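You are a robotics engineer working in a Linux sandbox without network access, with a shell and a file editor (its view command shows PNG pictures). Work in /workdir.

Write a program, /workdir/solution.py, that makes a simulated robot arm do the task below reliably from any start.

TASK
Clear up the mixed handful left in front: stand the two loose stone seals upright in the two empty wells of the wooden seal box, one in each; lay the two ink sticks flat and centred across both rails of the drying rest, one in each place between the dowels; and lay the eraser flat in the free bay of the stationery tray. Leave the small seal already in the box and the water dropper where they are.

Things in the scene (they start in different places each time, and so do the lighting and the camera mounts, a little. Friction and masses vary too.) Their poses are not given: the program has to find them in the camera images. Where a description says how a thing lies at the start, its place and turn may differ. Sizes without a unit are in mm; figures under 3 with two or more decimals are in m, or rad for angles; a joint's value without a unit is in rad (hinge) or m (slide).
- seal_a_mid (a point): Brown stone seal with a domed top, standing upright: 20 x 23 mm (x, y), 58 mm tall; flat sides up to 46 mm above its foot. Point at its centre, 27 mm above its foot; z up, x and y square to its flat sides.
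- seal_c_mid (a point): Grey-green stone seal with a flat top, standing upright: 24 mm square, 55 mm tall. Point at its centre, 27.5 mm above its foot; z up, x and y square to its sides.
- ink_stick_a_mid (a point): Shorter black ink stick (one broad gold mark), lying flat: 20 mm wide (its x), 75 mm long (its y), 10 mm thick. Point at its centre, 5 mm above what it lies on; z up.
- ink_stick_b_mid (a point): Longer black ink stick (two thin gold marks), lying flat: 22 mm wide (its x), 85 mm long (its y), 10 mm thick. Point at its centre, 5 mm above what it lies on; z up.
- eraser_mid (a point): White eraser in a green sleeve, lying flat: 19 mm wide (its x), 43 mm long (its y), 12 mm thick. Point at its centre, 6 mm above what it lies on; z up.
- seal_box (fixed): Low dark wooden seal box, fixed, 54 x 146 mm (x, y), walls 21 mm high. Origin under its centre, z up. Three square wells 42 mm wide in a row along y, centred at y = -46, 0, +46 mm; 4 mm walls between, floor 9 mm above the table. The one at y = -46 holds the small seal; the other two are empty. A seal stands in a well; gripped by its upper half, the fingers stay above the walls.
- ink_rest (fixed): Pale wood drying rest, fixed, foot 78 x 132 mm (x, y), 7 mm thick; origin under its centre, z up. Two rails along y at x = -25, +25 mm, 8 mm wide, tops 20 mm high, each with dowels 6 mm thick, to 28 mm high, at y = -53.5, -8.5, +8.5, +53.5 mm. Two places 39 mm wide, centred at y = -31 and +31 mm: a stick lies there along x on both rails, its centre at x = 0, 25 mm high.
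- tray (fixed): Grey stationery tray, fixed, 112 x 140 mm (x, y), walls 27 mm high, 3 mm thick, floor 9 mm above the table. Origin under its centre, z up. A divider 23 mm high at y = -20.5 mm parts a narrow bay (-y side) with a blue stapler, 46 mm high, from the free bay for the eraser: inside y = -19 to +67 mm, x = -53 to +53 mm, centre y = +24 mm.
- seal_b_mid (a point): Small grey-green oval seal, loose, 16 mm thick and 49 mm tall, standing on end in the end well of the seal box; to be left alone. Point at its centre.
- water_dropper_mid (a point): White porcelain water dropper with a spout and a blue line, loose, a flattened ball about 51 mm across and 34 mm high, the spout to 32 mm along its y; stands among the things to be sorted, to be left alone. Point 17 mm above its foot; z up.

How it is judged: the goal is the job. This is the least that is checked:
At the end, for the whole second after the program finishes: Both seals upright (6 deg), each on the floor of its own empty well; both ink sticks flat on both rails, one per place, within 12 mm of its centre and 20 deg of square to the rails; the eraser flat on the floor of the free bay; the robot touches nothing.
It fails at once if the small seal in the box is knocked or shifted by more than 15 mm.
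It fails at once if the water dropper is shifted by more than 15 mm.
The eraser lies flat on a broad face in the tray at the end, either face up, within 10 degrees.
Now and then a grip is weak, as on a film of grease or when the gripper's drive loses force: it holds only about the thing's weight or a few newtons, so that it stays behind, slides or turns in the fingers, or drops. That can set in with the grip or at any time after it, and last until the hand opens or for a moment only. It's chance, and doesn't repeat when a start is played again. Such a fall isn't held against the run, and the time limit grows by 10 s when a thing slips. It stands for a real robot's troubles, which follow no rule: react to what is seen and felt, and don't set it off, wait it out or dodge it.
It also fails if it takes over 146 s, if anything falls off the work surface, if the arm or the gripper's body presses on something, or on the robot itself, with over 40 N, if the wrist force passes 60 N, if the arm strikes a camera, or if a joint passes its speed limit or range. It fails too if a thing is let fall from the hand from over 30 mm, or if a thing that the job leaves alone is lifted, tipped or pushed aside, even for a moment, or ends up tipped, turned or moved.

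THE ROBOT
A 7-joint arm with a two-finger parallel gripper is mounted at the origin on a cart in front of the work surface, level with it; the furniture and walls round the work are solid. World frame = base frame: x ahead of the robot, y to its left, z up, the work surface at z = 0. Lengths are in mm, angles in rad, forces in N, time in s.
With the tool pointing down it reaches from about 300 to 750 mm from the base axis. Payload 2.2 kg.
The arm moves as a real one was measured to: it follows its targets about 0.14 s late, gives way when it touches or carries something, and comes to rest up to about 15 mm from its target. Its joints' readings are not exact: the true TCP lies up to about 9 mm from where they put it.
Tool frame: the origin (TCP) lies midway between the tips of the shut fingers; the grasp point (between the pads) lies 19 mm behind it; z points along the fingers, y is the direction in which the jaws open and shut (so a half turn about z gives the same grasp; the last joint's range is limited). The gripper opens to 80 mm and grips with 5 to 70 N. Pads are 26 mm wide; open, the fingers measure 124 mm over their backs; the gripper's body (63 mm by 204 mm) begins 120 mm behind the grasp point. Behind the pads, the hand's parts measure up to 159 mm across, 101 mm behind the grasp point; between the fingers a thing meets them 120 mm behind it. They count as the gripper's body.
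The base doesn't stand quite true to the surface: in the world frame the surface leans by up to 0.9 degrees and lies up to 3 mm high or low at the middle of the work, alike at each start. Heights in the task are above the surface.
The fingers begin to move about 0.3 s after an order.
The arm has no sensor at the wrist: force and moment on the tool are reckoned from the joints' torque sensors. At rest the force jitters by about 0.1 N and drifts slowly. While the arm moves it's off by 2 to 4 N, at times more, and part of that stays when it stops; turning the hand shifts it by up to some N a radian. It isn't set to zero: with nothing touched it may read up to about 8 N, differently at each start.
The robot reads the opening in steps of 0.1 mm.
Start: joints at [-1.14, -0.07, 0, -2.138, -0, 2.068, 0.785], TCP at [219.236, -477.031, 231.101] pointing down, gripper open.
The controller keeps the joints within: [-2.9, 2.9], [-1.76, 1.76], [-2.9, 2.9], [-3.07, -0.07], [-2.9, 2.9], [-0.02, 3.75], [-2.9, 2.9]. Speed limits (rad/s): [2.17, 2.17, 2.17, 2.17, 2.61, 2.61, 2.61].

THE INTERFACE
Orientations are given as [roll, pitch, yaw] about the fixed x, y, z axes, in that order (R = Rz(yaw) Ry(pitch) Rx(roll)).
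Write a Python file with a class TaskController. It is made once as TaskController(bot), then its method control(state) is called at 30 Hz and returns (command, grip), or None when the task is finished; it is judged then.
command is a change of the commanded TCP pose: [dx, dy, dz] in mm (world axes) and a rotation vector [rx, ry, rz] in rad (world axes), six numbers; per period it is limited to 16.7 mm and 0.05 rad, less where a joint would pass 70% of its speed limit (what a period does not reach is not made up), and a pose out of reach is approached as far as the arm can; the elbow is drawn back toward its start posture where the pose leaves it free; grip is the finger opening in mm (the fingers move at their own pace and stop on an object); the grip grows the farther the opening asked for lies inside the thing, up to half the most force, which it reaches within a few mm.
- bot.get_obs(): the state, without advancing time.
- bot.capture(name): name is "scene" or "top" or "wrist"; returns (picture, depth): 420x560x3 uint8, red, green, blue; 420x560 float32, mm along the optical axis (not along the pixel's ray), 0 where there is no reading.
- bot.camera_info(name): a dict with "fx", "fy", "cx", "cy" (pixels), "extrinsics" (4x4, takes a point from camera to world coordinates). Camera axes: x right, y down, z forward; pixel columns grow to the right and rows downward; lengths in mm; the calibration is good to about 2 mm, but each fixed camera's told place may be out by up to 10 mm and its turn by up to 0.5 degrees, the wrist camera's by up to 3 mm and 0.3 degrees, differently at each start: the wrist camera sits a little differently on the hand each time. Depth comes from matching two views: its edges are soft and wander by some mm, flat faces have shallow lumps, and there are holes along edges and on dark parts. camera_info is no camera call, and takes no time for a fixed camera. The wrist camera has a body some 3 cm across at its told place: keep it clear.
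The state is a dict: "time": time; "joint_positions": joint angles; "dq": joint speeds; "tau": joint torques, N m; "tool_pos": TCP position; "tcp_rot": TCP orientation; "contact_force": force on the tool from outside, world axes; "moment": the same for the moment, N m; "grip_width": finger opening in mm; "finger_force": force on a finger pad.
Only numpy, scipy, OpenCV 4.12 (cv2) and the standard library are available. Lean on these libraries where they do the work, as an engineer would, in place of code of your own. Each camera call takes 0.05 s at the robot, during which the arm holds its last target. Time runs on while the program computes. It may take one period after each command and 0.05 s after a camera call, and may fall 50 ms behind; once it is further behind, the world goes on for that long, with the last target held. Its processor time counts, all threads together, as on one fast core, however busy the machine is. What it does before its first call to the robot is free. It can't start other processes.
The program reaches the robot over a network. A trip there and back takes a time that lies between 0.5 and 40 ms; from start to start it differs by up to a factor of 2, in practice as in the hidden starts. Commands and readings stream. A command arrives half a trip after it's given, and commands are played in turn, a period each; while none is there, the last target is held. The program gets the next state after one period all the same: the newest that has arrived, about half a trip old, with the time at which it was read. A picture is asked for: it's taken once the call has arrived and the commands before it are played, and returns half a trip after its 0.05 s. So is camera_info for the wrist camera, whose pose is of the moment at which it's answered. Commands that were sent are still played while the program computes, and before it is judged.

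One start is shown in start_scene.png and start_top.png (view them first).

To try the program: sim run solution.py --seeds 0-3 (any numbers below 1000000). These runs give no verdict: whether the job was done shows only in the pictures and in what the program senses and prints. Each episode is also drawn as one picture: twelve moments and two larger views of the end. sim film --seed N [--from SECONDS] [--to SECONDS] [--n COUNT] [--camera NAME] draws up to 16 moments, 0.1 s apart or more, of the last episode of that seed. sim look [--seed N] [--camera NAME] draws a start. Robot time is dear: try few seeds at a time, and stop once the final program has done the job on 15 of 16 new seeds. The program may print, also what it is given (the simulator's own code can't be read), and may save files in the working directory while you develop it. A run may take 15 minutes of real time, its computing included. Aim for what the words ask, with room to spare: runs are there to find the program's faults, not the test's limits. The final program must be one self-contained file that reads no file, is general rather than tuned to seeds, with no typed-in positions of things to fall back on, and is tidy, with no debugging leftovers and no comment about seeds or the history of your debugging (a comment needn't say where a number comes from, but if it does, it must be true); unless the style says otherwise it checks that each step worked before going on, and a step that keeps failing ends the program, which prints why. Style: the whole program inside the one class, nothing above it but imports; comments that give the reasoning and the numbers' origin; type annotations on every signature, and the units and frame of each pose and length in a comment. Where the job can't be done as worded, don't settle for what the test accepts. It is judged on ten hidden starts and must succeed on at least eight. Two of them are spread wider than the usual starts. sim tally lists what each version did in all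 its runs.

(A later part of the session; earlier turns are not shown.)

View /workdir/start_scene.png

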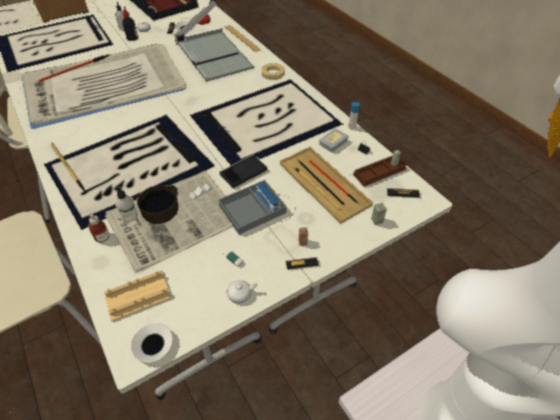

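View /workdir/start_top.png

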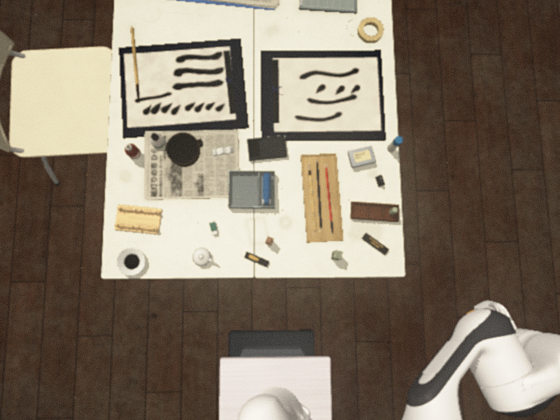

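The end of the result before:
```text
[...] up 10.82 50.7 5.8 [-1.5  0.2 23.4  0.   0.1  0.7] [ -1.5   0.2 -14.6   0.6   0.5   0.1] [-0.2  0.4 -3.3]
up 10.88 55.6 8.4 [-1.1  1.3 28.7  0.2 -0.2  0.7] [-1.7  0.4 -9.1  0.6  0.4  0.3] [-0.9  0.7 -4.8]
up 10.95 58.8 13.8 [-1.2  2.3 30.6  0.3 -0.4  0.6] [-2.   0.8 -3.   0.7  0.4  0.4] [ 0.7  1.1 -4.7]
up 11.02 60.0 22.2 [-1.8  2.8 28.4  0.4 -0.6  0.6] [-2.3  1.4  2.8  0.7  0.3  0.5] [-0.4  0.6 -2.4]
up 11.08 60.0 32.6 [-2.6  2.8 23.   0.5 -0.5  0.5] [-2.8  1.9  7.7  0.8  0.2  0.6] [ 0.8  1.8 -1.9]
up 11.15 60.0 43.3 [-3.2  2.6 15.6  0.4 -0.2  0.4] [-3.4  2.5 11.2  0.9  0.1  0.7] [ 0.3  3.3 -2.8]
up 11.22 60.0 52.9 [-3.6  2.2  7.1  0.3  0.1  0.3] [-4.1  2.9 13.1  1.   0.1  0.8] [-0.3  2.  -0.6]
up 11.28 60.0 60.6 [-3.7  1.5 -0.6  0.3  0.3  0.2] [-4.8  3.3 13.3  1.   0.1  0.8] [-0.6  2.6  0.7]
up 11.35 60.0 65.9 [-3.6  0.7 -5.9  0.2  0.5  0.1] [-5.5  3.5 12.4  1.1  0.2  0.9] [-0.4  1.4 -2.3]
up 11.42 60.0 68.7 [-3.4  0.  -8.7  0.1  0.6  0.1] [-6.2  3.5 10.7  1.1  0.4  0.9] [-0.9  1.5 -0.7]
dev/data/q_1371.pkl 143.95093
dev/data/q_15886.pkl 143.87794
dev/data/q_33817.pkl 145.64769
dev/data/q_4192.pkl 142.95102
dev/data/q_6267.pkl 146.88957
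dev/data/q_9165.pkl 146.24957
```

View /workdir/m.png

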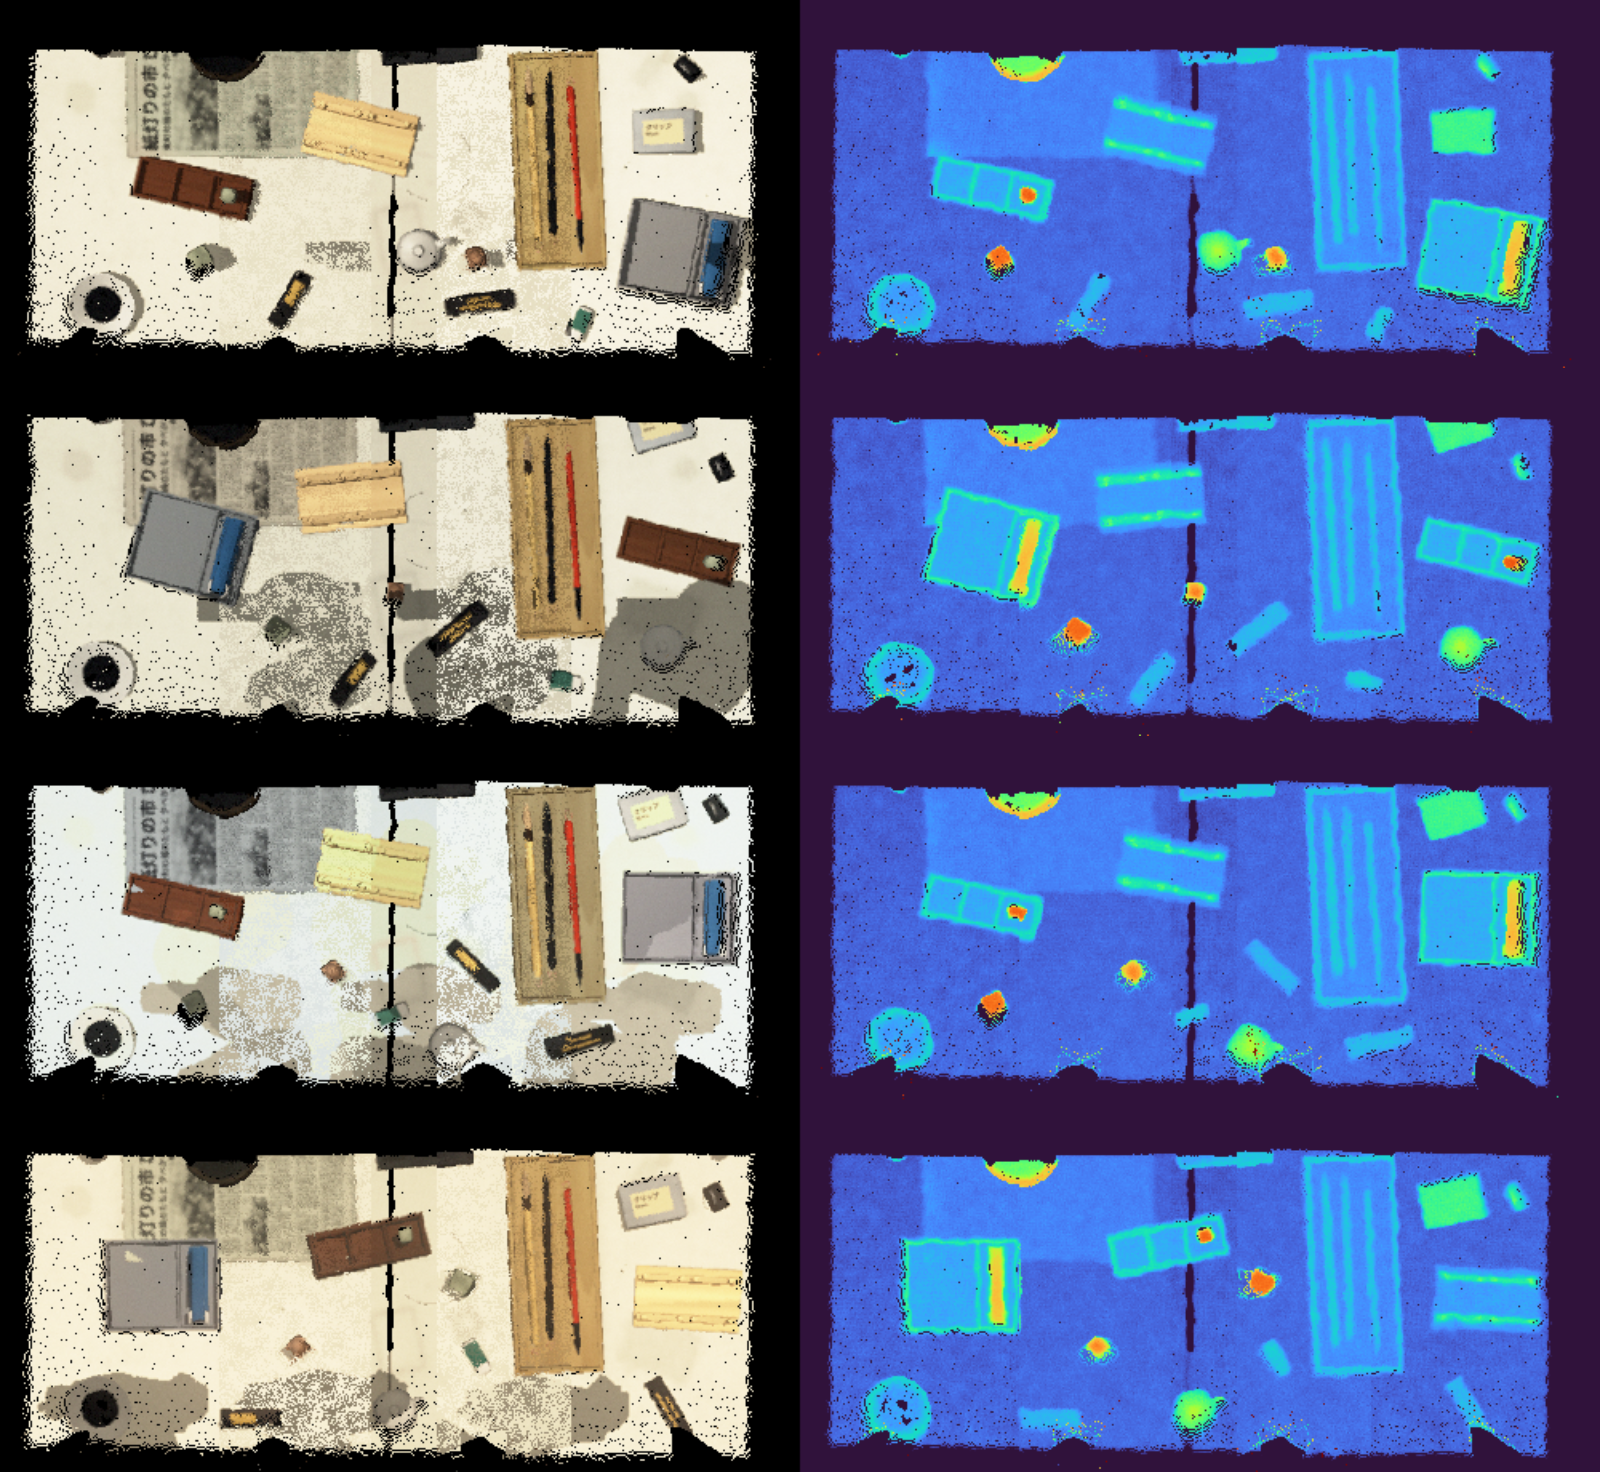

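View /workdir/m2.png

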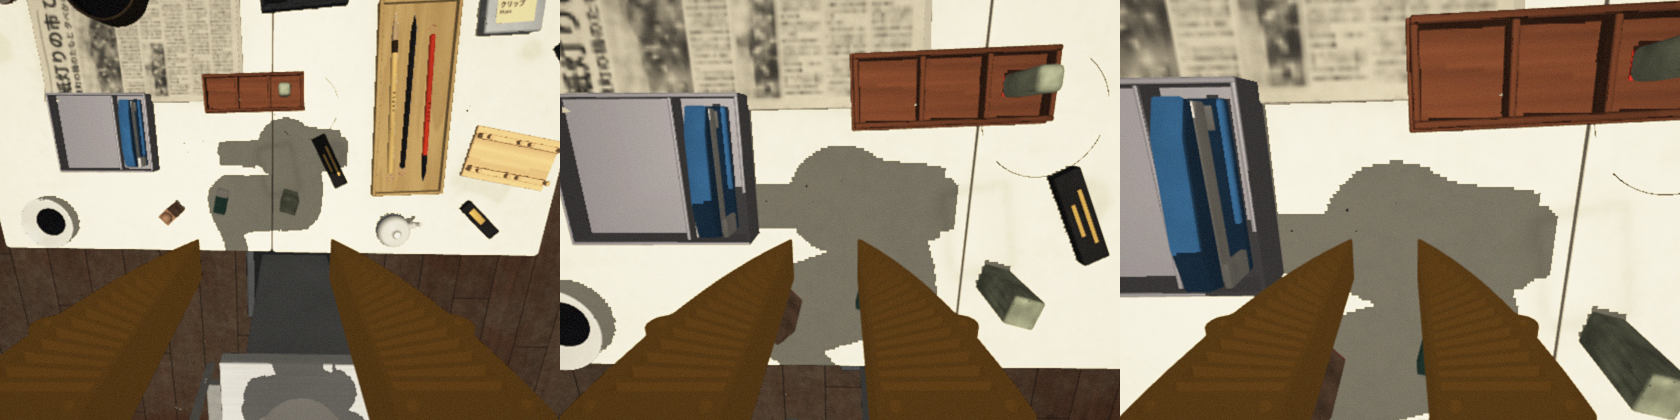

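```bash
cd /workdir; cat > dev/ident.py <<'E'
import pickle,numpy as np,glob
from scipy.spatial.transform import Rotation as Rot
np.set_printoptions(precision=4,suppress=True,linewidth=200)
DH=[(0,333,0),(0,0,-np.pi/2),(0,316,np.pi/2),(82.5,0,np.pi/2),(-82.5,384,-np.pi/2),(0,0,np.pi/2),(88,0,np.pi/2)]
def fk(q,L=317):
    T=np.eye(4);o=[];z=[]
    for (a,d,al),t in zip(DH,q):
        c,s,ca,sa=np.cos(t),np.sin(t),np.cos(al),np.sin(al)
        T=T@np.array([[c,-s,0,a],[s*ca,c*ca,-sa,-d*sa],[s*sa,c*sa,ca,d*ca],[0,0,0,1]]);o.append(T[:3,3]);z.append(T[:3,2])
    p=T[:3,3]+L*T[:3,2];R=T[:3,:3]@Rot.from_euler('z',-np.pi/4).as_matrix()
    return p,R,np.vstack([np.cross(z,p-np.array(o)).T,np.array(z).T]),T
if __name__=='__main__':
  logs=[]
  for f in sorted(glob.glob('dev/data/q_*')):
    caps,log=pickle.load(open(f,'rb'));logs.append(log)
  for l in log[::80]:
    st=l[0];p,R,J,T=fk(st['joint_positions']);print(T[:3,:3].T@(st['tool_pos']-T[:3,3]),(Rot.from_matrix(R).inv()*Rot.from_euler('xyz',st['tcp_rot'])).as_rotvec())
  for lag in (1,2,3,4):
   for v0 in (0.005,0.02):
    A=[];B=[]
    for log in logs:
      t=np.array([l[0]['time'] for l in log]);dq=np.array([l[0]['dq'] for l in log]);dd=np.gradient(dq,t,axis=0)
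      for i in range(10,len(log)-2):
        if log[i][6] in('touch','up') or t[i+1]-t[i-6]>0.26: continue
        st=log[i][0];_,p,R,g,b,e,tag=log[i-lag]
        if abs(dq[i]).max()<.05: continue
        J=fk(st['joint_positions'])[2];w=np.array([1,1,1,300,300,300])
        e=np.r_[p+b[:3]-st['tool_pos'],(Rot.from_rotvec(b[3:])*Rot.from_matrix(R)*Rot.from_euler('xyz',st['tcp_rot']).inv()).as_rotvec()]
        A.append(w[:,None]*np.hstack([J*dq[i],J*np.tanh(dq[i]/v0),J*dd[i],J]));B.append(w*e)
    A=np.vstack(A);B=np.concatenate(B);x=np.linalg.solve(A.T@A+100*np.eye(28),A.T@B)
    print(lag,v0,(A@x-B).reshape(-1,6).std(0));print(x.reshape(4,7))
E
python3 dev/ident.py
```

```text
[ -0.   -0.  312.3] [ 0.     -0.      0.0004]
[ -0.   -0.  312.3] [0.     0.     0.0004]
[ -0.   -0.  312.3] [ 0.     -0.      0.0004]
[ -0.   -0.  312.3] [ 0.     -0.      0.0004]
1 0.005 [6.2512 4.6754 3.3626 2.7494 2.2267 2.7277]
[[ 0.1315  0.1684  0.1402  0.1659  0.1305  0.1625  0.1551]
 [ 0.0042  0.0036  0.0021  0.0051  0.0018  0.0058  0.0134]
 [ 0.014   0.0171  0.0128  0.0136  0.0074  0.0093  0.0106]
 [ 0.0177 -0.0156 -0.0175 -0.0073  0.0046 -0.0034 -0.0063]]
1 0.02 [6.234  4.6697 3.294  2.7694 2.2289 2.7115]
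[[ 0.1303  0.1663  0.1404  0.1634  0.1251  0.1586  0.1522]
 [ 0.0047  0.0042  0.0022  0.0064  0.0025  0.0076  0.0149]
 [ 0.0139  0.017   0.0129  0.0134  0.0073  0.009   0.0106]
 [ 0.0175 -0.0155 -0.0174 -0.0073  0.0044 -0.003  -0.0059]]
2 0.005 [5.8966 4.0167 3.2684 2.68   2.0796 2.6441]
[[ 0.108   0.1462  0.1106  0.1387  0.0954  0.1357  0.1235]
 [ 0.003   0.0029  0.0017  0.0048  0.0036  0.0052  0.0138]
 [ 0.0105  0.0128  0.0091  0.0096  0.0042  0.0059  0.0068]
 [ 0.0103 -0.0144 -0.0108 -0.0057  0.0037 -0.0037 -0.0054]]
2 0.02 [5.8875 4.013  3.202  2.6984 2.0676 2.638 ]
[[ 0.107   0.1444  0.1108  0.1363  0.0866  0.132   0.1207]
 [ 0.0033  0.0035  0.0018  0.0061  0.0049  0.007   0.0153]
 [ 0.0104  0.0127  0.0092  0.0095  0.004   0.0056  0.0069]
 [ 0.0103 -0.0144 -0.0108 -0.0057  0.0035 -0.0033 -0.0051]]
3 0.005 [5.6301 3.7131 3.2482 2.6615 1.9872 2.6304]
[[ 0.0814  0.1218  0.0814  0.1099  0.0619  0.1075  0.0908]
 [ 0.0019  0.0024  0.0014  0.0046  0.0049  0.0046  0.0143]
 [ 0.0072  0.0088  0.0063  0.0062  0.0017  0.0029  0.0037]
 [ 0.0049 -0.0135 -0.0058 -0.0044  0.003  -0.0039 -0.0047]]
3 0.02 [5.6275 3.712  3.1894 2.6771 1.9625 2.6317]
[[ 0.0807  0.1201  0.0815  0.1077  0.0511  0.104   0.0881]
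 [ 0.0021  0.0029  0.0015  0.0057  0.0066  0.0063  0.0157]
 [ 0.0072  0.0087  0.0064  0.006   0.0016  0.0026  0.0038]
 [ 0.005  -0.0135 -0.0059 -0.0045  0.0027 -0.0035 -0.0044]]
4 0.005 [5.4399 3.6438 3.2762 2.6679 1.9438 2.6589]
[[ 0.0525  0.0952  0.0533  0.0799  0.0302  0.0779  0.0573]
 [ 0.0009  0.0019  0.0009  0.0043  0.0056  0.004   0.0146]
 [ 0.0044  0.0054  0.0045  0.0033 -0.0001  0.0005  0.0014]
 [ 0.0013 -0.013  -0.0024 -0.0036  0.0026 -0.004  -0.0042]]
4 0.02 [5.4415 3.6454 3.2284 2.68   1.9088 2.6656]
[[ 0.052   0.0937  0.0532  0.0778  0.0185  0.0747  0.0548]
 [ 0.0011  0.0023  0.0009  0.0054  0.0074  0.0056  0.016 ]
 [ 0.0044  0.0054  0.0046  0.0032 -0.0003  0.0002  0.0014]
 [ 0.0016 -0.0129 -0.0027 -0.0037  0.0023 -0.0037 -0.0039]]
```

```bash
cd /workdir; sed -i 's/L=317/L=312.3/' dev/ident.py; cat > dev/ident2.py <<'E'
from ident import *
from scipy.optimize import least_squares
logs=[pickle.load(open(f,'rb'))[1] for f in sorted(glob.glob('dev/data/q_*'))]
for lag in (1,2,3):
    Js=[];E=[];V=[];Ac=[];tg=[]
    for log in logs:
      t=np.array([l[0]['time'] for l in log]);dq=np.array([l[0]['dq'] for l in log]);dd=np.gradient(dq,t,axis=0)
      for i in range(10,len(log)-2):
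        if log[i][6] in('touch','up') or t[i+1]-t[i-6]>0.26: continue
        st=log[i][0];_,p,R,g,b,e,tag=log[i-lag]
        if abs(dq[i]).max()<.05: continue
        J=fk(st['joint_positions'])[2];J[:3]/=1000
        Js.append(J);E.append(np.r_[(p+b[:3]-st['tool_pos'])/1000,(Rot.from_rotvec(b[3:])*Rot.from_matrix(R)*Rot.from_euler('xyz',st['tcp_rot']).inv()).as_rotvec()]);V.append(dq[i]);Ac.append(dd[i]);tg.append(tag)
    J,E,V,Ac,tg=map(np.array,(Js,E,V,Ac,tg));w=np.array([1000]*3+[300]*3)
    Kq=np.array([40,30,50,25,35,25,10.])
    Jf=J.copy()
    def res(x):
        kx=np.exp([x[0]]*3+[x[1]]*3);Jf=J.copy();a=J[:,3:,6]*x[2]
        Jf[:,:3]=J[:,:3]+np.cross(a[:,:,None],J[:,3:],axis=1)
        K=np.einsum('nij,i,nik->njk',Jf,kx,Jf)+np.diag(Kq);
        Dm=np.einsum('nij,i,nik->njk',Jf,np.array([x[3]]*3+[x[4]]*3),Jf)
        tau=np.einsum('njk,nk->nj',Dm,V)+x[5:12]*V+x[12:19]*np.tanh(V/.02)+x[19:26]*Ac+x[26:33]
        return ((np.einsum('nij,nj->ni',J,np.linalg.solve(K,tau[...,None])[...,0])-E)*w).ravel()
    r=least_squares(res,np.r_[6,2.7,.2,37,2,4,6,5,5,3,2,1,np.ones(7)*.5,np.zeros(14)],loss='soft_l1',max_nfev=30)
    R_=res(r.x).reshape(-1,6)
    print(lag,R_.std(0),R_[tg==''].std(0),R_[tg=='down'].std(0),np.exp(r.x[:2]),r.x[2:5]);print(r.x[5:].reshape(4,7))
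for l in logs[0][:75:3]: print(l[0]['time'],l[1],l[5],l[0]['dq'])
E
cd /workdir; PYTHONPATH=dev python3 dev/ident2.py
```

```text
1 [3.4705 3.574  1.7904 2.4552 1.8093 1.73  ] [4.0258 3.9385 1.4119 2.5937 1.992  1.1728] [2.1136 1.6164 1.7994 2.2391 0.9821 1.1327] [14.5211  5.6432] [ 0.0953 -5.9261  0.9707]
[[ 9.1096  7.2773 12.7668  6.68    3.1314  3.4024  1.4839]
 [ 0.2301  0.3332 -0.0262  0.2243  0.6343  0.3673  0.2802]
 [ 0.6773  0.6839  0.9598  0.4553  0.176   0.3186  0.1014]
 [ 2.1249 -0.4963 -2.5926 -0.1953  0.3575 -0.0379 -0.0162]]
2 [2.9118 2.8579 1.6743 2.2469 1.8544 1.7789] [3.4231 3.1699 1.3085 2.3881 1.8956 1.2557] [1.6925 1.5408 1.2912 2.1981 0.7633 1.1226] [37.7076  7.9257] [ 0.1002 -3.9114  1.0723]
[[ 8.1077  6.6929 11.2172  5.9771  2.4555  2.698   1.2025]
 [ 0.1897  0.3932  0.0003  0.2967  0.6991  0.3511  0.3168]
 [ 0.684   0.6025  0.8321  0.3887  0.0842  0.2308  0.0575]
 [ 1.9985 -0.5191 -2.3997 -0.1315  0.3375 -0.0275 -0.0157]]
3 [2.3534 2.4927 2.0977 2.1776 1.735  1.903 ] [2.7346 2.7793 1.3636 2.2958 1.7026 1.5167] [1.2781 1.4797 1.2624 2.174  0.6425 1.1196] [119.2784  12.9619] [0.122  2.191  1.2954]
[[ 6.7574  6.3098  9.1035  5.0617  2.098   1.6795  0.918 ]
 [ 0.1448  0.6159  0.0259  0.532   0.7593  0.4124  0.3751]
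 [ 0.931   0.5057  0.9158  0.2618 -0.0324  0.0833  0.013 ]
 [ 1.9349 -0.6901 -2.2165  0.0059  0.2708 -0.0144 -0.0167]]
0.0 [ 219.7374 -476.5974  231.4376] [0.5034 0.4134 0.1652 0.     0.     0.0019] [ 0.0016  0.0014  0.0016 -0.0015  0.0013  0.0005  0.0002]
0.2583 [ 226.8984 -470.7162  233.7883] [ 0.5     0.4112  0.1619 -0.      0.      0.0019] [-0.0018  0.0012  0.0023 -0.0008 -0.0003  0.0005  0.0003]
0.3583 [ 241.5129 -458.7137  238.5856] [-0.8104 -0.1976  0.1669  0.0001 -0.0002 -0.0013] [ 0.0206 -0.0004  0.05    0.0021  0.0018  0.001  -0.0328]
0.4583 [ 262.2655 -441.6702  245.3977] [-0.72    2.137   2.5266 -0.0002 -0.0009  0.0007] [ 0.1145 -0.0048  0.1279 -0.0001  0.0017 -0.0277 -0.1552]
0.5583 [ 287.8408 -420.6659  253.7929] [-1.1081  4.6691  6.2739 -0.0026 -0.0037  0.0031] [ 0.231  -0.0672  0.2053 -0.0018 -0.0007 -0.1026 -0.2232]
0.6583 [ 316.9237 -396.781   263.3394] [-2.6422  5.7027  8.8181 -0.0037 -0.0073  0.0045] [ 0.339  -0.142   0.2753  0.0013  0.0006 -0.1595 -0.2697]
0.7583 [ 348.1986 -371.0957  273.6056] [-4.2297  4.8718  9.7714 -0.0014 -0.0107  0.0052] [ 0.418  -0.1902  0.3138  0.0207  0.0168 -0.1991 -0.3193]
0.8583 [ 380.3505 -344.6902  284.1595] [-5.3551  2.5958  9.3056  0.0022 -0.0117  0.0062] [ 0.4639 -0.1612  0.3354  0.1095  0.043  -0.2434 -0.3675]
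0.9583 [ 412.0639 -318.6449  294.5696] [-5.5131  0.2004  7.9862  0.0065 -0.0107  0.0077] [ 0.4812 -0.0742  0.3319  0.2274  0.0361 -0.2645 -0.3957]
1.0583 [ 442.0236 -294.0398  304.404 ] [-4.5433 -1.681   6.5948  0.0114 -0.0089  0.0097] [ 0.4744 -0.0024  0.3159  0.3091  0.0152 -0.2605 -0.4052]
1.1583 [ 468.9143 -271.9553  313.2309] [-1.3921 -3.7767  4.3529  0.0178 -0.0057  0.0124] [ 0.4539  0.0308  0.2877  0.3639 -0.0005 -0.2678 -0.4052]
1.2583 [ 491.4206 -253.4715  320.6187] [ 2.1278 -6.0094  1.6899  0.0223 -0.0006  0.0154] [ 0.4183  0.1395  0.2466  0.4488 -0.0007 -0.2616 -0.3847]
1.3583 [ 508.2272 -239.6687  326.1355] [ 4.5085 -7.8144  0.015   0.022   0.0051  0.0187] [ 0.3735  0.2475  0.1907  0.5017 -0.0007 -0.2336 -0.3431]
1.4583 [ 518.0189 -231.627   329.3497] [ 5.5415 -8.8851 -0.1763  0.0168  0.0099  0.0222] [ 0.3127  0.2989  0.1152  0.4875 -0.001  -0.1992 -0.2809]
1.5583 [ 520. -230.  330.] [ 5.4715 -8.9814  0.8651  0.0089  0.0128  0.0257] [ 0.2414  0.2842  0.0361  0.4014  0.0011 -0.1449 -0.1964]
1.6583 [ 520. -230.  330.] [ 4.4189 -8.1573  2.4718  0.0014  0.0135  0.0285] [ 0.1187  0.2004 -0.0005  0.2464  0.001  -0.0787 -0.0974]
1.7583 [ 520. -230.  330.] [ 1.6028 -7.9668  3.5992 -0.0037  0.0126  0.0223] [ 0.0444  0.1088 -0.0416  0.1084 -0.0006 -0.0328 -0.0671]
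1.8583 [ 520. -230.  330.] [ 0.6889 -6.2927  4.4651 -0.0064  0.0112  0.0182] [ 0.0495  0.0447 -0.0848  0.0382 -0.0021 -0.0165 -0.056 ]
1.9583 [ 520.     -228.6918  330.    ] [ 1.1552 -4.3643  4.7601 -0.0074  0.0104  0.0173] [ 0.0649  0.0067 -0.0935  0.0099 -0.0006 -0.0095 -0.0333]
2.1583 [ 520.     -210.7898  330.    ] [ 1.4197 -3.8119  4.3041 -0.0075  0.0102  0.0164] [ 0.0525 -0.0007 -0.0372  0.0006 -0.0031 -0.0065  0.0012]
2.2583 [ 520.     -176.4371  330.    ] [ 0.4326 -6.0344  4.4452 -0.0082  0.0087  0.01  ] [ 0.1306  0.0005  0.0018 -0.0009 -0.0021 -0.0316 -0.    ]
2.3583 [ 520.   -131.44  330.  ] [-3.3382 -1.2701  4.8425 -0.0098  0.0045 -0.0018] [ 0.3134 -0.0295  0.0496 -0.0405  0.0003 -0.0404  0.2927]
2.4583 [520.     -81.6045 330.    ] [-9.5929  4.2679  5.6206 -0.0101 -0.0005 -0.0074] [ 0.4416 -0.1581  0.2173 -0.194   0.0434 -0.0006  0.6072]
2.5583 [520.     -32.7366 330.    ] [-14.9981   3.3469   5.9009  -0.0118  -0.0048  -0.012 ] [ 0.5486 -0.2662  0.344  -0.2847  0.0957  0.001   0.8116]
2.6583 [520.       9.3574 330.    ] [-16.8046  -1.6841   4.9004  -0.0104  -0.0077  -0.017 ] [ 0.5884 -0.2893  0.389  -0.2711  0.0867 -0.0002  0.9003]
```

```bash
cd /workdir; cat > dev/probe3.py <<'E'
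import numpy as np, pickle
from scipy.spatial.transform import Rotation as Rot
np.set_printoptions(precision=1,suppress=True,linewidth=200)
DH=[(0,333,0),(0,0,-np.pi/2),(0,316,np.pi/2),(82.5,0,np.pi/2),(-82.5,384,-np.pi/2),(0,0,np.pi/2),(88,0,np.pi/2)]
def jac(q,L=312.3):
    T=np.eye(4);o=[];z=[]
    for (a,d,al),t in zip(DH,q):
        c,s,ca,sa=np.cos(t),np.sin(t),np.cos(al),np.sin(al)
        T=T@np.array([[c,-s,0,a],[s*ca,c*ca,-sa,-d*sa],[s*sa,c*sa,ca,d*ca],[0,0,0,1]]);o.append(T[:3,3]);z.append(T[:3,2])
    p=T[:3,3]+L*T[:3,2]
    return np.vstack([np.cross(z,p-np.array(o)).T,np.array(z).T])
class TaskController:
    def __init__(s,bot):
        s.bot=bot; s.g=s.run(); s.log=[]; s.b=np.zeros(6); s.hist=[]; s.tag='';s.par=(3,0,0,0);s.ff=np.zeros(7);s.e=np.zeros(6)
    def control(s,st):
        s.st=st
        try: next(s.g)
        except StopIteration:
            pickle.dump(s.log,open(f'dev/data/servo.pkl','wb')); return None
        ki,kp,kf,ke=s.par
        s.hist.append(np.r_[s.p,s.y]); H=np.array(s.hist[-10:]); r=H[:-2].mean(0) if len(H)>3 else H[-1]
        D=lambda y:Rot.from_euler('xyz',[np.pi,0,y])
        e=np.r_[r[:3]-st['tool_pos'],(D(r[3])*Rot.from_euler('xyz',st['tcp_rot']).inv()).as_rotvec()];s.e=e
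        v=np.linalg.norm((H[-1]-H[0])*[1,1,1,150])/.3; gate=1/(1+(v/120)**2)
        s.b+=ki*gate*e/30
        J=jac(st['joint_positions']);Jp=np.linalg.pinv(J)
        d=H[-1]-H[-2] if len(H)>1 else np.zeros(4); dq=Jp@np.r_[d[:3],0,0,d[3]]
        s.ff=np.clip(s.ff+dq/0.002,-1,1)
        band=np.array([.004,.006,.002,.007,.012,.012,.02])
        x=s.b+kp*gate*e+J@(band*(kf*s.ff+ke*gate*np.tanh(Jp@e/0.003)))
        tp=s.p+x[:3]; tR=Rot.from_rotvec(x[3:])*D(s.y)
        c=np.r_[tp-s.tp,(tR*s.tR.inv()).as_rotvec()]; s.tp,s.tR=tp,tR
        s.log.append((dict(st),s.p.copy(),s.y,x,e,s.tag,s.par))
        return c,60
    def move(s,p,y,v=400):
        p=np.array(p,float);p0=s.p.copy();y0=s.y
        T=max(np.linalg.norm(p-p0)/v*1.5,abs(y-y0)/1.2*1.5,0.4);n=int(T*30)
        for i in range(1,n+1):
            u=i/n;u=u*u*(3-2*u);s.p=p0+u*(p-p0);s.y=y0+u*(y-y0);yield
    def wait(s,t):
        for i in range(int(t*30)): yield
    def run(s):
        st=s.st
        s.p=np.array(st['tool_pos'],float);s.y=st['tcp_rot'][2];s.tp,s.tR=s.p.copy(),Rot.from_euler('xyz',st['tcp_rot'])
        yield from s.move((500,0,180),0)
        for par in [(3,0,0,0),(4,.7,0,0),(4,.7,.8,0),(3,.3,.5,.4),(5,1.2,0,0)]:
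            s.par=par;print(par)
            for p,y in [((440,150,160),.8),((570,-250,160),-.2),((630,50,160),0)]:
                s.tag='move';yield from s.move(p,y);s.tag='hover';yield from s.wait(.5); e0=s.e[:3].copy()
                s.tag='down';n=len(s.log);yield from s.move(np.array(p)-(0,0,60),y,80);E=np.array([l[4] for l in s.log[n:]]);out=[]
                for k in range(4): s.tag='stay';yield from s.wait(.24);out.append(s.p-s.st['tool_pos'])
                print(e0,'late',abs(E[-15:,:2]).max(0),*out,s.e[3:]*57.3)
                s.tag='up';yield from s.move(p,y,200)
E
sim run dev/probe3.py --seeds 6
```

```text
seed 6: ran (66.38 s)
  peaks (forces smoothed over 0.04 s; joint_speed as a share of its limit): {'wrist_N': 2.28, 'joint_speed': 0.42}
  printed:
    (3, 0, 0, 0)
    [-3.8  4.4  1.1] late [5.5 1.5] [3.7 0.1 4.9] [ 0.7 -0.5  2.6] [-2.  -1.   0.7] [-2.2 -0.8  0.5] [-0.1  0.4 -0. ]
    [-1.6 -1.3 -0.1] late [2.8 0.9] [-1.4 -0.5  1.9] [-2.2 -0.7  1.9] [-2.4 -1.2  2. ] [-2.3 -1.1  2.1] [-0.5  0.2  0.4]
    [ 2.8  4.1 -1. ] late [4.3 1.5] [-1.5  0.2  2.3] [-2.2  0.4  2.2] [-2.3  0.9  2.2] [-2.3  1.1  2. ] [0.4 0.  0.1]
    (4, 0.7, 0, 0)
    [ 3.3  5.6 -1.5] late [2.8 3.3] [-0.3 -1.  -0.1] [-0.5 -0.8 -0.1] [-0.3 -0.2  0.3] [-0.2 -0.3  0.4] [-0. -0. -0.]
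    [-3.7 -1.5  1.7] late [1.1 3.4] [-0.4 -0.1 -0.3] [-0.5  0.2  0. ] [-0.4  0.   0.5] [-0.3  0.4  0.6] [-0.  -0.  -0.2]
    [-1.7  4.2  3.1] late [0.4 2. ] [ 0.   0.5 -0.5] [-0.2  0.5 -0.4] [-0.2  1.4 -0.2] [-0.1  1.  -0.1] [ 0.3  0.  -0.1]
    (4, 0.7, 0.8, 0)
    [ 3.2  4.5 -1. ] late [2.7 1.8] [-0.4 -0.4  0.3] [-0.6 -0.4  0.3] [-0.6 -0.   0.3] [-0.3 -0.3  0.6] [ 0.  -0.1 -0. ]
    [-3.8 -2.2  1.9] late [1.  4.8] [-0.3  0.1  0.3] [-0.2  0.4  0.5] [-0.5 -0.   0.7] [-0.4  0.3  0.9] [-0.  -0.  -0.1]
    [-1.4  4.1  2.7] late [0.8 2.1] [0.  1.1 0.1] [-0.2  0.7  0.1] [-0.3  1.5  0.1] [-0.2  0.7  0.1] [ 0.2  0.  -0.1]
    (3, 0.3, 0.5, 0.4)
    [ 2.2  4.2 -0.9] late [1.5 1.5] [ 0.5 -0.3  0.8] [ 0.1 -0.5  0.7] [-0.  -0.1  0.7] [ 0.  -0.3  0.7] [-0.  -0.1 -0. ]
    [-3.  -2.2  0.8] late [2.8 2.9] [-0.3 -0.5  0.1] [-0.3  0.1  0.3] [-0.4 -0.1  0.5] [-0.3 -0.   0.7] [-0.1 -0.  -0.1]
    [0.6 4.  1.3] late [3.  1.5] [-0.3  0.9  0.4] [-0.6  0.9  0.4] [-0.6  1.3  0.4] [-0.6  1.   0.4] [ 0.3 -0.  -0.1]
    (5, 1.2, 0, 0)
    [ 2.9  4.5 -0.9] late [2.1 4.3] [ 0.4 -1.5  1. ] [-0.8  0.7  0.9] [ 0.  -1.7  0.8] [-1.   1.2  0.8] [ 0.  -0.   0.1]
    [-3.9 -0.8  2.3] late [3.5 2.2] [ 0.   1.2 -0.2] [-1.  -1.3  0.1] [0.3 1.9 0.3] [-1.1 -1.3  0.6] [-0.  -0.  -0.1]
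    [-2.7  3.4  4.6] late [2.1 2.3] [ 0.4 -1.1 -0.4] [-0.2  2.7 -0.4] [ 0.1 -0.5 -0.4] [ 0.   1.4 -0.1] [ 0.1 -0.   0.1]
seed 6 drawn, picture: /workdir/pics/film_9_6.png
1 run
```

```bash
cd /workdir; cat > dev/v4.py <<'E'
import pickle,sys,cv2,numpy as np,glob
from scipy.spatial.transform import Rotation as Rot
np.set_printoptions(precision=2,suppress=True,linewidth=200)
caps,log=pickle.load(open('dev/old/p_92142116.pkl','rb'))
n,im,d,ci,st=caps[-1];R=Rot.from_euler('xyz',st['tcp_rot']).as_matrix();E=ci['extrinsics'];c=R.T@(E[:3,3]-st['tool_pos']);M=R.T@E[:3,:3]
for v in range(242,420,10):
    u=np.where((d[v]>0)&(d[v]<215)&(im[v,:,2]<40))[0]
    if len(u)==0: continue
    o=[]
    for uu in (u.min(),u.max()):
        r=M@[(uu-ci['cx'])/ci['fx'],(v-ci['cy'])/ci['fy'],1];o.append(c+r*(11-c[0])/r[0])
    print(v,round(o[0][2]),round((o[1][1]-o[0][1])/2,1))
tiles=[]
for f in sorted(glob.glob('dev/data/q_*')):
  caps,log=pickle.load(open(f,'rb'))
  for n,im,d,ci,st in caps[3:4]+caps[5:6]:
    v,u=np.mgrid[:420,:560];P=np.dstack([(u-ci['cx'])/ci['fx']*d,(v-ci['cy'])/ci['fy']*d,d]);E=ci['extrinsics'];W=P@E[:3,:3].T+E[:3,3]
    m=(abs(W[...,2])<12)&(W[...,0]>380)&(d>0);A=np.dstack([W[...,:2],np.ones_like(d)])
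    for t in (6,4,3,2,2):
        c=np.linalg.lstsq(A[m],W[m][:,2],rcond=None)[0];r=W[...,2]-A@c;m=(abs(r)<t)&(W[...,0]>380)&(d>0)
    white=np.percentile(im[m],75,axis=0)
    k,lab,s,cen=cv2.connectedComponentsWithStats(cv2.morphologyEx(((r>6)&(r<68)&(d>0)).astype(np.uint8),cv2.MORPH_CLOSE,np.ones((3,3))))
    print(f,white)
    for i in range(1,k):
        q=(lab==i)&(d>0);L=cv2.minAreaRect(W[q][:,:2].astype(np.float32))[1]
        if 14<max(L)<100 and min(L)>12 and s[i,4]>150:
            col=im[q]/white;print('  ',np.array(L).round(),np.percentile(r[q],97).round(1),'val',np.percentile(col.max(1),[25,50,75]),'r/g',np.percentile(col[:,0]/(col[:,1]+.01),[25,50,75]),'b/g',np.median(col[:,2]/(col[:,1]+.01)).round(2))
            if np.percentile(r[q],97)>45 and st['tool_pos'][2]<150:
                x,y=cen[i].astype(int);I=cv2.copyMakeBorder(im,50,50,50,50,0)[y:y+100,x:x+100,::-1];h=cv2.copyMakeBorder(cv2.applyColorMap(np.clip((r+10)*3,0,255).astype(np.uint8),cv2.COLORMAP_TURBO)*(d>0)[...,None],50,50,50,50,0)[y:y+100,x:x+100]
                tiles.append(cv2.resize(np.vstack([I,h]),None,fx=2.5,fy=2.5,interpolation=cv2.INTER_CUBIC))
tiles=tiles[:16];n=len(tiles)//2
cv2.imwrite('m.png',np.vstack([np.hstack(tiles[:n]),np.hstack(tiles[n:2*n])]))
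E
python3 dev/v4.py
```

View /workdir/m.png

```text
252 -16 10.1
262 -29 16.0
272 -40 21.1
282 -50 24.7
292 -59 27.9
302 -67 29.7
312 -74 32.3
322 -80 37.5
332 -86 38.7
342 -92 36.7
352 -96 36.5
362 -101 37.5
372 -105 38.1
382 -109 38.3
392 -112 38.7
402 -116 39.1
412 -119 39.2
dev/data/q_1371.pkl [232. 225. 198.]
   [40. 23.] 20.9 val [0.08 0.1  0.22] r/g [0.83 0.96 1.01] b/g 0.98
   [59. 89.] 24.0 val [0.69 0.73 0.89] r/g [0.98 0.99 1.05] b/g 1.02
   [65. 57.] 32.1 val [0.76 0.86 0.97] r/g [0.99 1.   1.01] b/g 1.01
   [34. 63.] 55.7 val [0.2  0.58 0.71] r/g [0.94 0.97 0.99] b/g 0.88
   [38. 30.] 52.5 val [0.39 0.53 0.67] r/g [1.1  1.3  1.34] b/g 0.79
   [88. 86.] 16.0 val [0.46 0.78 0.9 ] r/g [0.99 1.   1.01] b/g 1.01
   [44. 86.] 26.4 val [0.13 0.27 0.82] r/g [0.99 1.03 1.2 ] b/g 0.92
   [28. 87.] 12.4 val [0.13 0.17 0.49] r/g [0.96 1.02 1.18] b/g 0.93
   [24. 43.] 13.7 val [0.2  0.21 0.44] r/g [0.55 0.62 1.  ] b/g 0.92
dev/data/q_1371.pkl [189. 179. 153.]
   [61. 73.] 33.4 val [0.42 0.46 0.62] r/g [0.96 0.98 0.99] b/g 1.02
   [33. 84.] 55.6 val [0.17 0.22 0.57] r/g [0.9  0.93 0.96] b/g 0.88
   [67. 34.] 53.2 val [0.17 0.21 0.26] r/g [1.16 1.25 1.31] b/g 0.79
dev/data/q_15886.pkl [219. 212. 188.]
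   [39. 94.] 23.5 val [0.65 0.71 0.85] r/g [0.95 0.97 1.03] b/g 1.04
   [29. 30.] 53.3 val [0.32 0.48 0.6 ] r/g [1.07 1.24 1.3 ] b/g 0.82
   [25. 85.] 12.0 val [0.07 0.12 0.28] r/g [0.88 0.98 1.16] b/g 0.89
   [38. 51.] 56.3 val [0.29 0.56 0.64] r/g [0.93 0.94 0.97] b/g 0.89
   [82. 55.] 32.7 val [0.76 0.89 0.94] r/g [0.98 0.98 0.99] b/g 1.02
   [86. 87.] 15.8 val [0.5  0.87 0.93] r/g [0.97 0.98 0.99] b/g 1.02
   [25. 77.] 12.0 val [0.13 0.25 0.71] r/g [0.96 1.   1.18] b/g 0.94
   [49. 24.] 15.4 val [0.4  0.43 0.84] r/g [0.56 0.76 0.99] b/g 0.95
dev/data/q_15886.pkl [192. 185. 162.]
   [36. 37.] 52.9 val [0.24 0.27 0.29] r/g [1.2  1.25 1.29] b/g 0.81
   [28. 88.] 12.0 val [0.07 0.11 0.18] r/g [0.83 0.97 1.14] b/g 0.93
   [31. 44.] 65.0 val [0.51 0.9  1.02] r/g [0.98 1.   1.04] b/g 0.97
   [13. 93.] 54.6 val [0.25 0.27 0.46] r/g [0.89 0.93 0.97] b/g 0.9
   [24. 66.] 11.9 val [0.06 0.08 0.22] r/g [0.76 0.97 1.16] b/g 0.86
dev/data/q_33817.pkl [223. 229. 225.]
   [59. 90.] 22.8 val [0.79 0.83 0.96] r/g [0.99 1.03 1.04] b/g 0.92
   [75. 22.] 11.2 val [0.22 0.26 0.65] r/g [1.   1.04 1.18] b/g 0.85
   [28. 35.] 52.2 val [0.46 0.61 0.74] r/g [1.06 1.22 1.34] b/g 0.78
   [32. 60.] 56.3 val [0.22 0.63 0.73] r/g [0.98 1.   1.02] b/g 0.79
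   [21. 45.] 14.1 val [0.45 0.52 0.74] r/g [0.68 0.77 1.05] b/g 0.84
   [78. 89.] 16.2 val [0.22 0.99 1.  ] r/g [0.99 1.   1.03] b/g 0.92
   [67. 57.] 32.4 val [0.6  0.68 0.72] r/g [1.05 1.06 1.07] b/g 0.9
   [25. 85.] 12.5 val [0.22 0.24 0.42] r/g [0.98 1.02 1.15] b/g 0.89
dev/data/q_33817.pkl [188. 195. 186.]
   [41. 26.] 52.6 val [0.31 0.44 0.61] r/g [1.18 1.29 1.36] b/g 0.77
   [32. 70.] 56.4 val [0.22 0.35 0.64] r/g [0.98 1.01 1.03] b/g 0.81
   [24. 45.] 14.2 val [0.47 0.49 0.82] r/g [0.67 0.74 0.98] b/g 0.86
   [76. 93.] 17.0 val [0.09 0.98 0.99] r/g [0.98 1.   1.04] b/g 0.94
   [66. 54.] 33.4 val [0.65 0.96 0.99] r/g [0.99 1.02 1.07] b/g 0.94
dev/data/q_4192.pkl [239. 229. 196.]
   [58. 91.] 23.6 val [0.72 0.76 0.93] r/g [1.   1.02 1.06] b/g 0.98
   [35. 29.] 56.2 val [0.62 0.66 0.7 ] r/g [0.99 1.   1.01] b/g 0.89
   [25. 37.] 51.3 val [0.44 0.6  0.69] r/g [1.19 1.26 1.31] b/g 0.82
   [45. 21.] 14.6 val [0.53 0.56 0.91] r/g [0.79 0.85 1.01] b/g 0.92
   [90. 25.] 12.6 val [0.3  0.33 0.45] r/g [1.03 1.06 1.1 ] b/g 0.9
   [89. 80.] 15.7 val [0.23 0.9  0.96] r/g [0.99 1.01 1.02] b/g 1.01
   [56. 68.] 33.2 val [0.54 0.59 0.82] r/g [1.01 1.02 1.03] b/g 0.98
   [77. 22.] 11.9 val [0.11 0.19 0.65] r/g [0.99 1.04 1.23] b/g 0.91
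dev/data/q_4192.pkl [205. 189. 156.]
   [79. 64.] 44.8 val [0.24 0.29 0.48] r/g [0.51 0.9  0.96] b/g 1.12
   [59. 23.] 56.1 val [0.23 0.25 0.37] r/g [0.92 0.94 0.97] b/g 0.89
   [28. 33.] 53.5 val [0.44 0.56 0.63] r/g [1.14 1.21 1.25] b/g 0.85
   [45. 23.] 13.9 val [0.47 0.49 0.75] r/g [0.74 0.79 0.99] b/g 0.94
   [74. 60.] 33.3 val [0.73 0.87 0.96] r/g [0.98 0.99 1.  ] b/g 1.02
   [36. 92.] 18.6 val [0.06 0.08 0.31] r/g [0.8 1.  1.2] b/g 0.84
dev/data/q_6267.pkl [240. 245. 237.]
   [58. 90.] 22.8 val [0.87 0.92 0.98] r/g [0.99 1.03 1.05] b/g 0.91
   [38. 27.] 10.0 val [0.76 0.81 0.82] r/g [0.96 0.97 0.97] b/g 0.95
   [47. 22.] 14.1 val [0.51 0.54 0.88] r/g [0.61 0.64 0.99] b/g 0.8
   [66. 55.] 30.9 val [0.63 0.68 0.72] r/g [1.05 1.07 1.07] b/g 0.88
   [35. 55.] 55.7 val [0.19 0.42 0.72] r/g [0.98 1.01 1.03] b/g 0.77
   [88. 26.] 12.5 val [0.1  0.17 0.43] r/g [0.98 1.06 1.22] b/g 0.81
   [85. 85.] 15.7 val [0.71 0.99 1.  ] r/g [0.99 1.   1.01] b/g 0.95
   [35. 28.] 52.9 val [0.47 0.65 0.8 ] r/g [1.1  1.37 1.41] b/g 0.7
   [25. 73.] 12.2 val [0.15 0.18 0.73] r/g [1.   1.08 1.25] b/g 0.83
dev/data/q_6267.pkl [233. 239. 228.]
   [39. 13.] 16.5 val [0.09 0.12 0.2 ] r/g [1.44 1.64 1.82] b/g 0.57
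   [59. 70.] 33.0 val [0.54 0.64 0.68] r/g [1.06 1.07 1.08] b/g 0.89
   [37. 93.] 67.5 val [0.5  0.62 0.66] r/g [1.09 1.1  1.15] b/g 0.84
   [86. 32.] 11.7 val [0.12 0.15 0.34] r/g [0.97 1.05 1.2 ] b/g 0.85
dev/data/q_9165.pkl [246. 243. 227.]
   [44. 90.] 23.2 val [0.71 0.79 0.94] r/g [0.99 1.   1.03] b/g 0.95
   [87. 24.] 11.9 val [0.08 0.14 0.25] r/g [0.92 1.01 1.15] b/g 0.85
   [20. 46.] 14.2 val [0.19 0.22 0.44] r/g [0.59 0.71 1.  ] b/g 0.88
   [35. 43.] 56.3 val [0.26 0.27 0.3 ] r/g [0.94 0.96 0.98] b/g 0.83
   [82. 89.] 16.0 val [0.18 0.93 0.94] r/g [0.99 1.   1.01] b/g 0.97
   [72. 22.] 11.7 val [0.14 0.16 0.59] r/g [0.98 1.03 1.19] b/g 0.88
   [28. 44.] 52.4 val [0.3  0.56 0.73] r/g [1.13 1.29 1.33] b/g 0.76
   [72. 58.] 33.4 val [0.82 0.93 0.95] r/g [0.99 1.   1.01] b/g 0.97
dev/data/q_9165.pkl [244. 239. 221.]
   [89. 26.] 12.0 val [0.14 0.15 0.22] r/g [0.94 1.   1.09] b/g 0.91
   [23. 52.] 65.3 val [0.53 0.96 1.01] r/g [0.99 1.01 1.11] b/g 0.92
   [80. 41.] 56.7 val [0.27 0.31 0.64] r/g [0.94 0.96 0.97] b/g 0.83
   [43. 90.] 16.1 val [0.08 0.91 0.94] r/g [0.95 0.99 1.  ] b/g 0.97
   [14. 95.] 56.8 val [0.26 0.29 0.3 ] r/g [1.23 1.27 1.3 ] b/g 0.76
```

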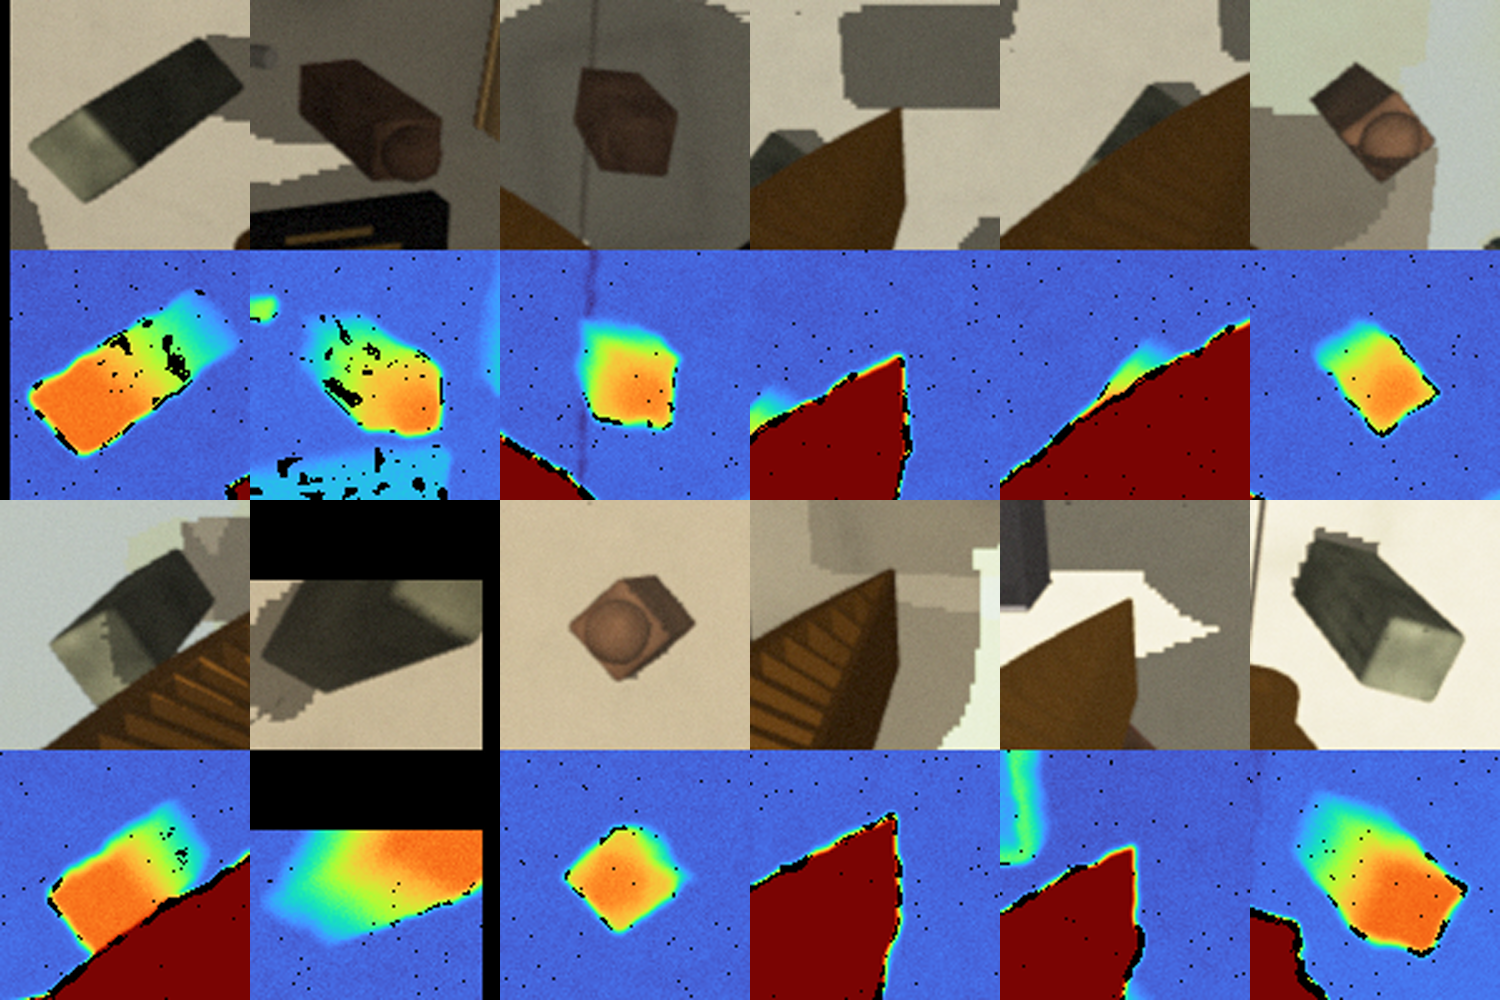

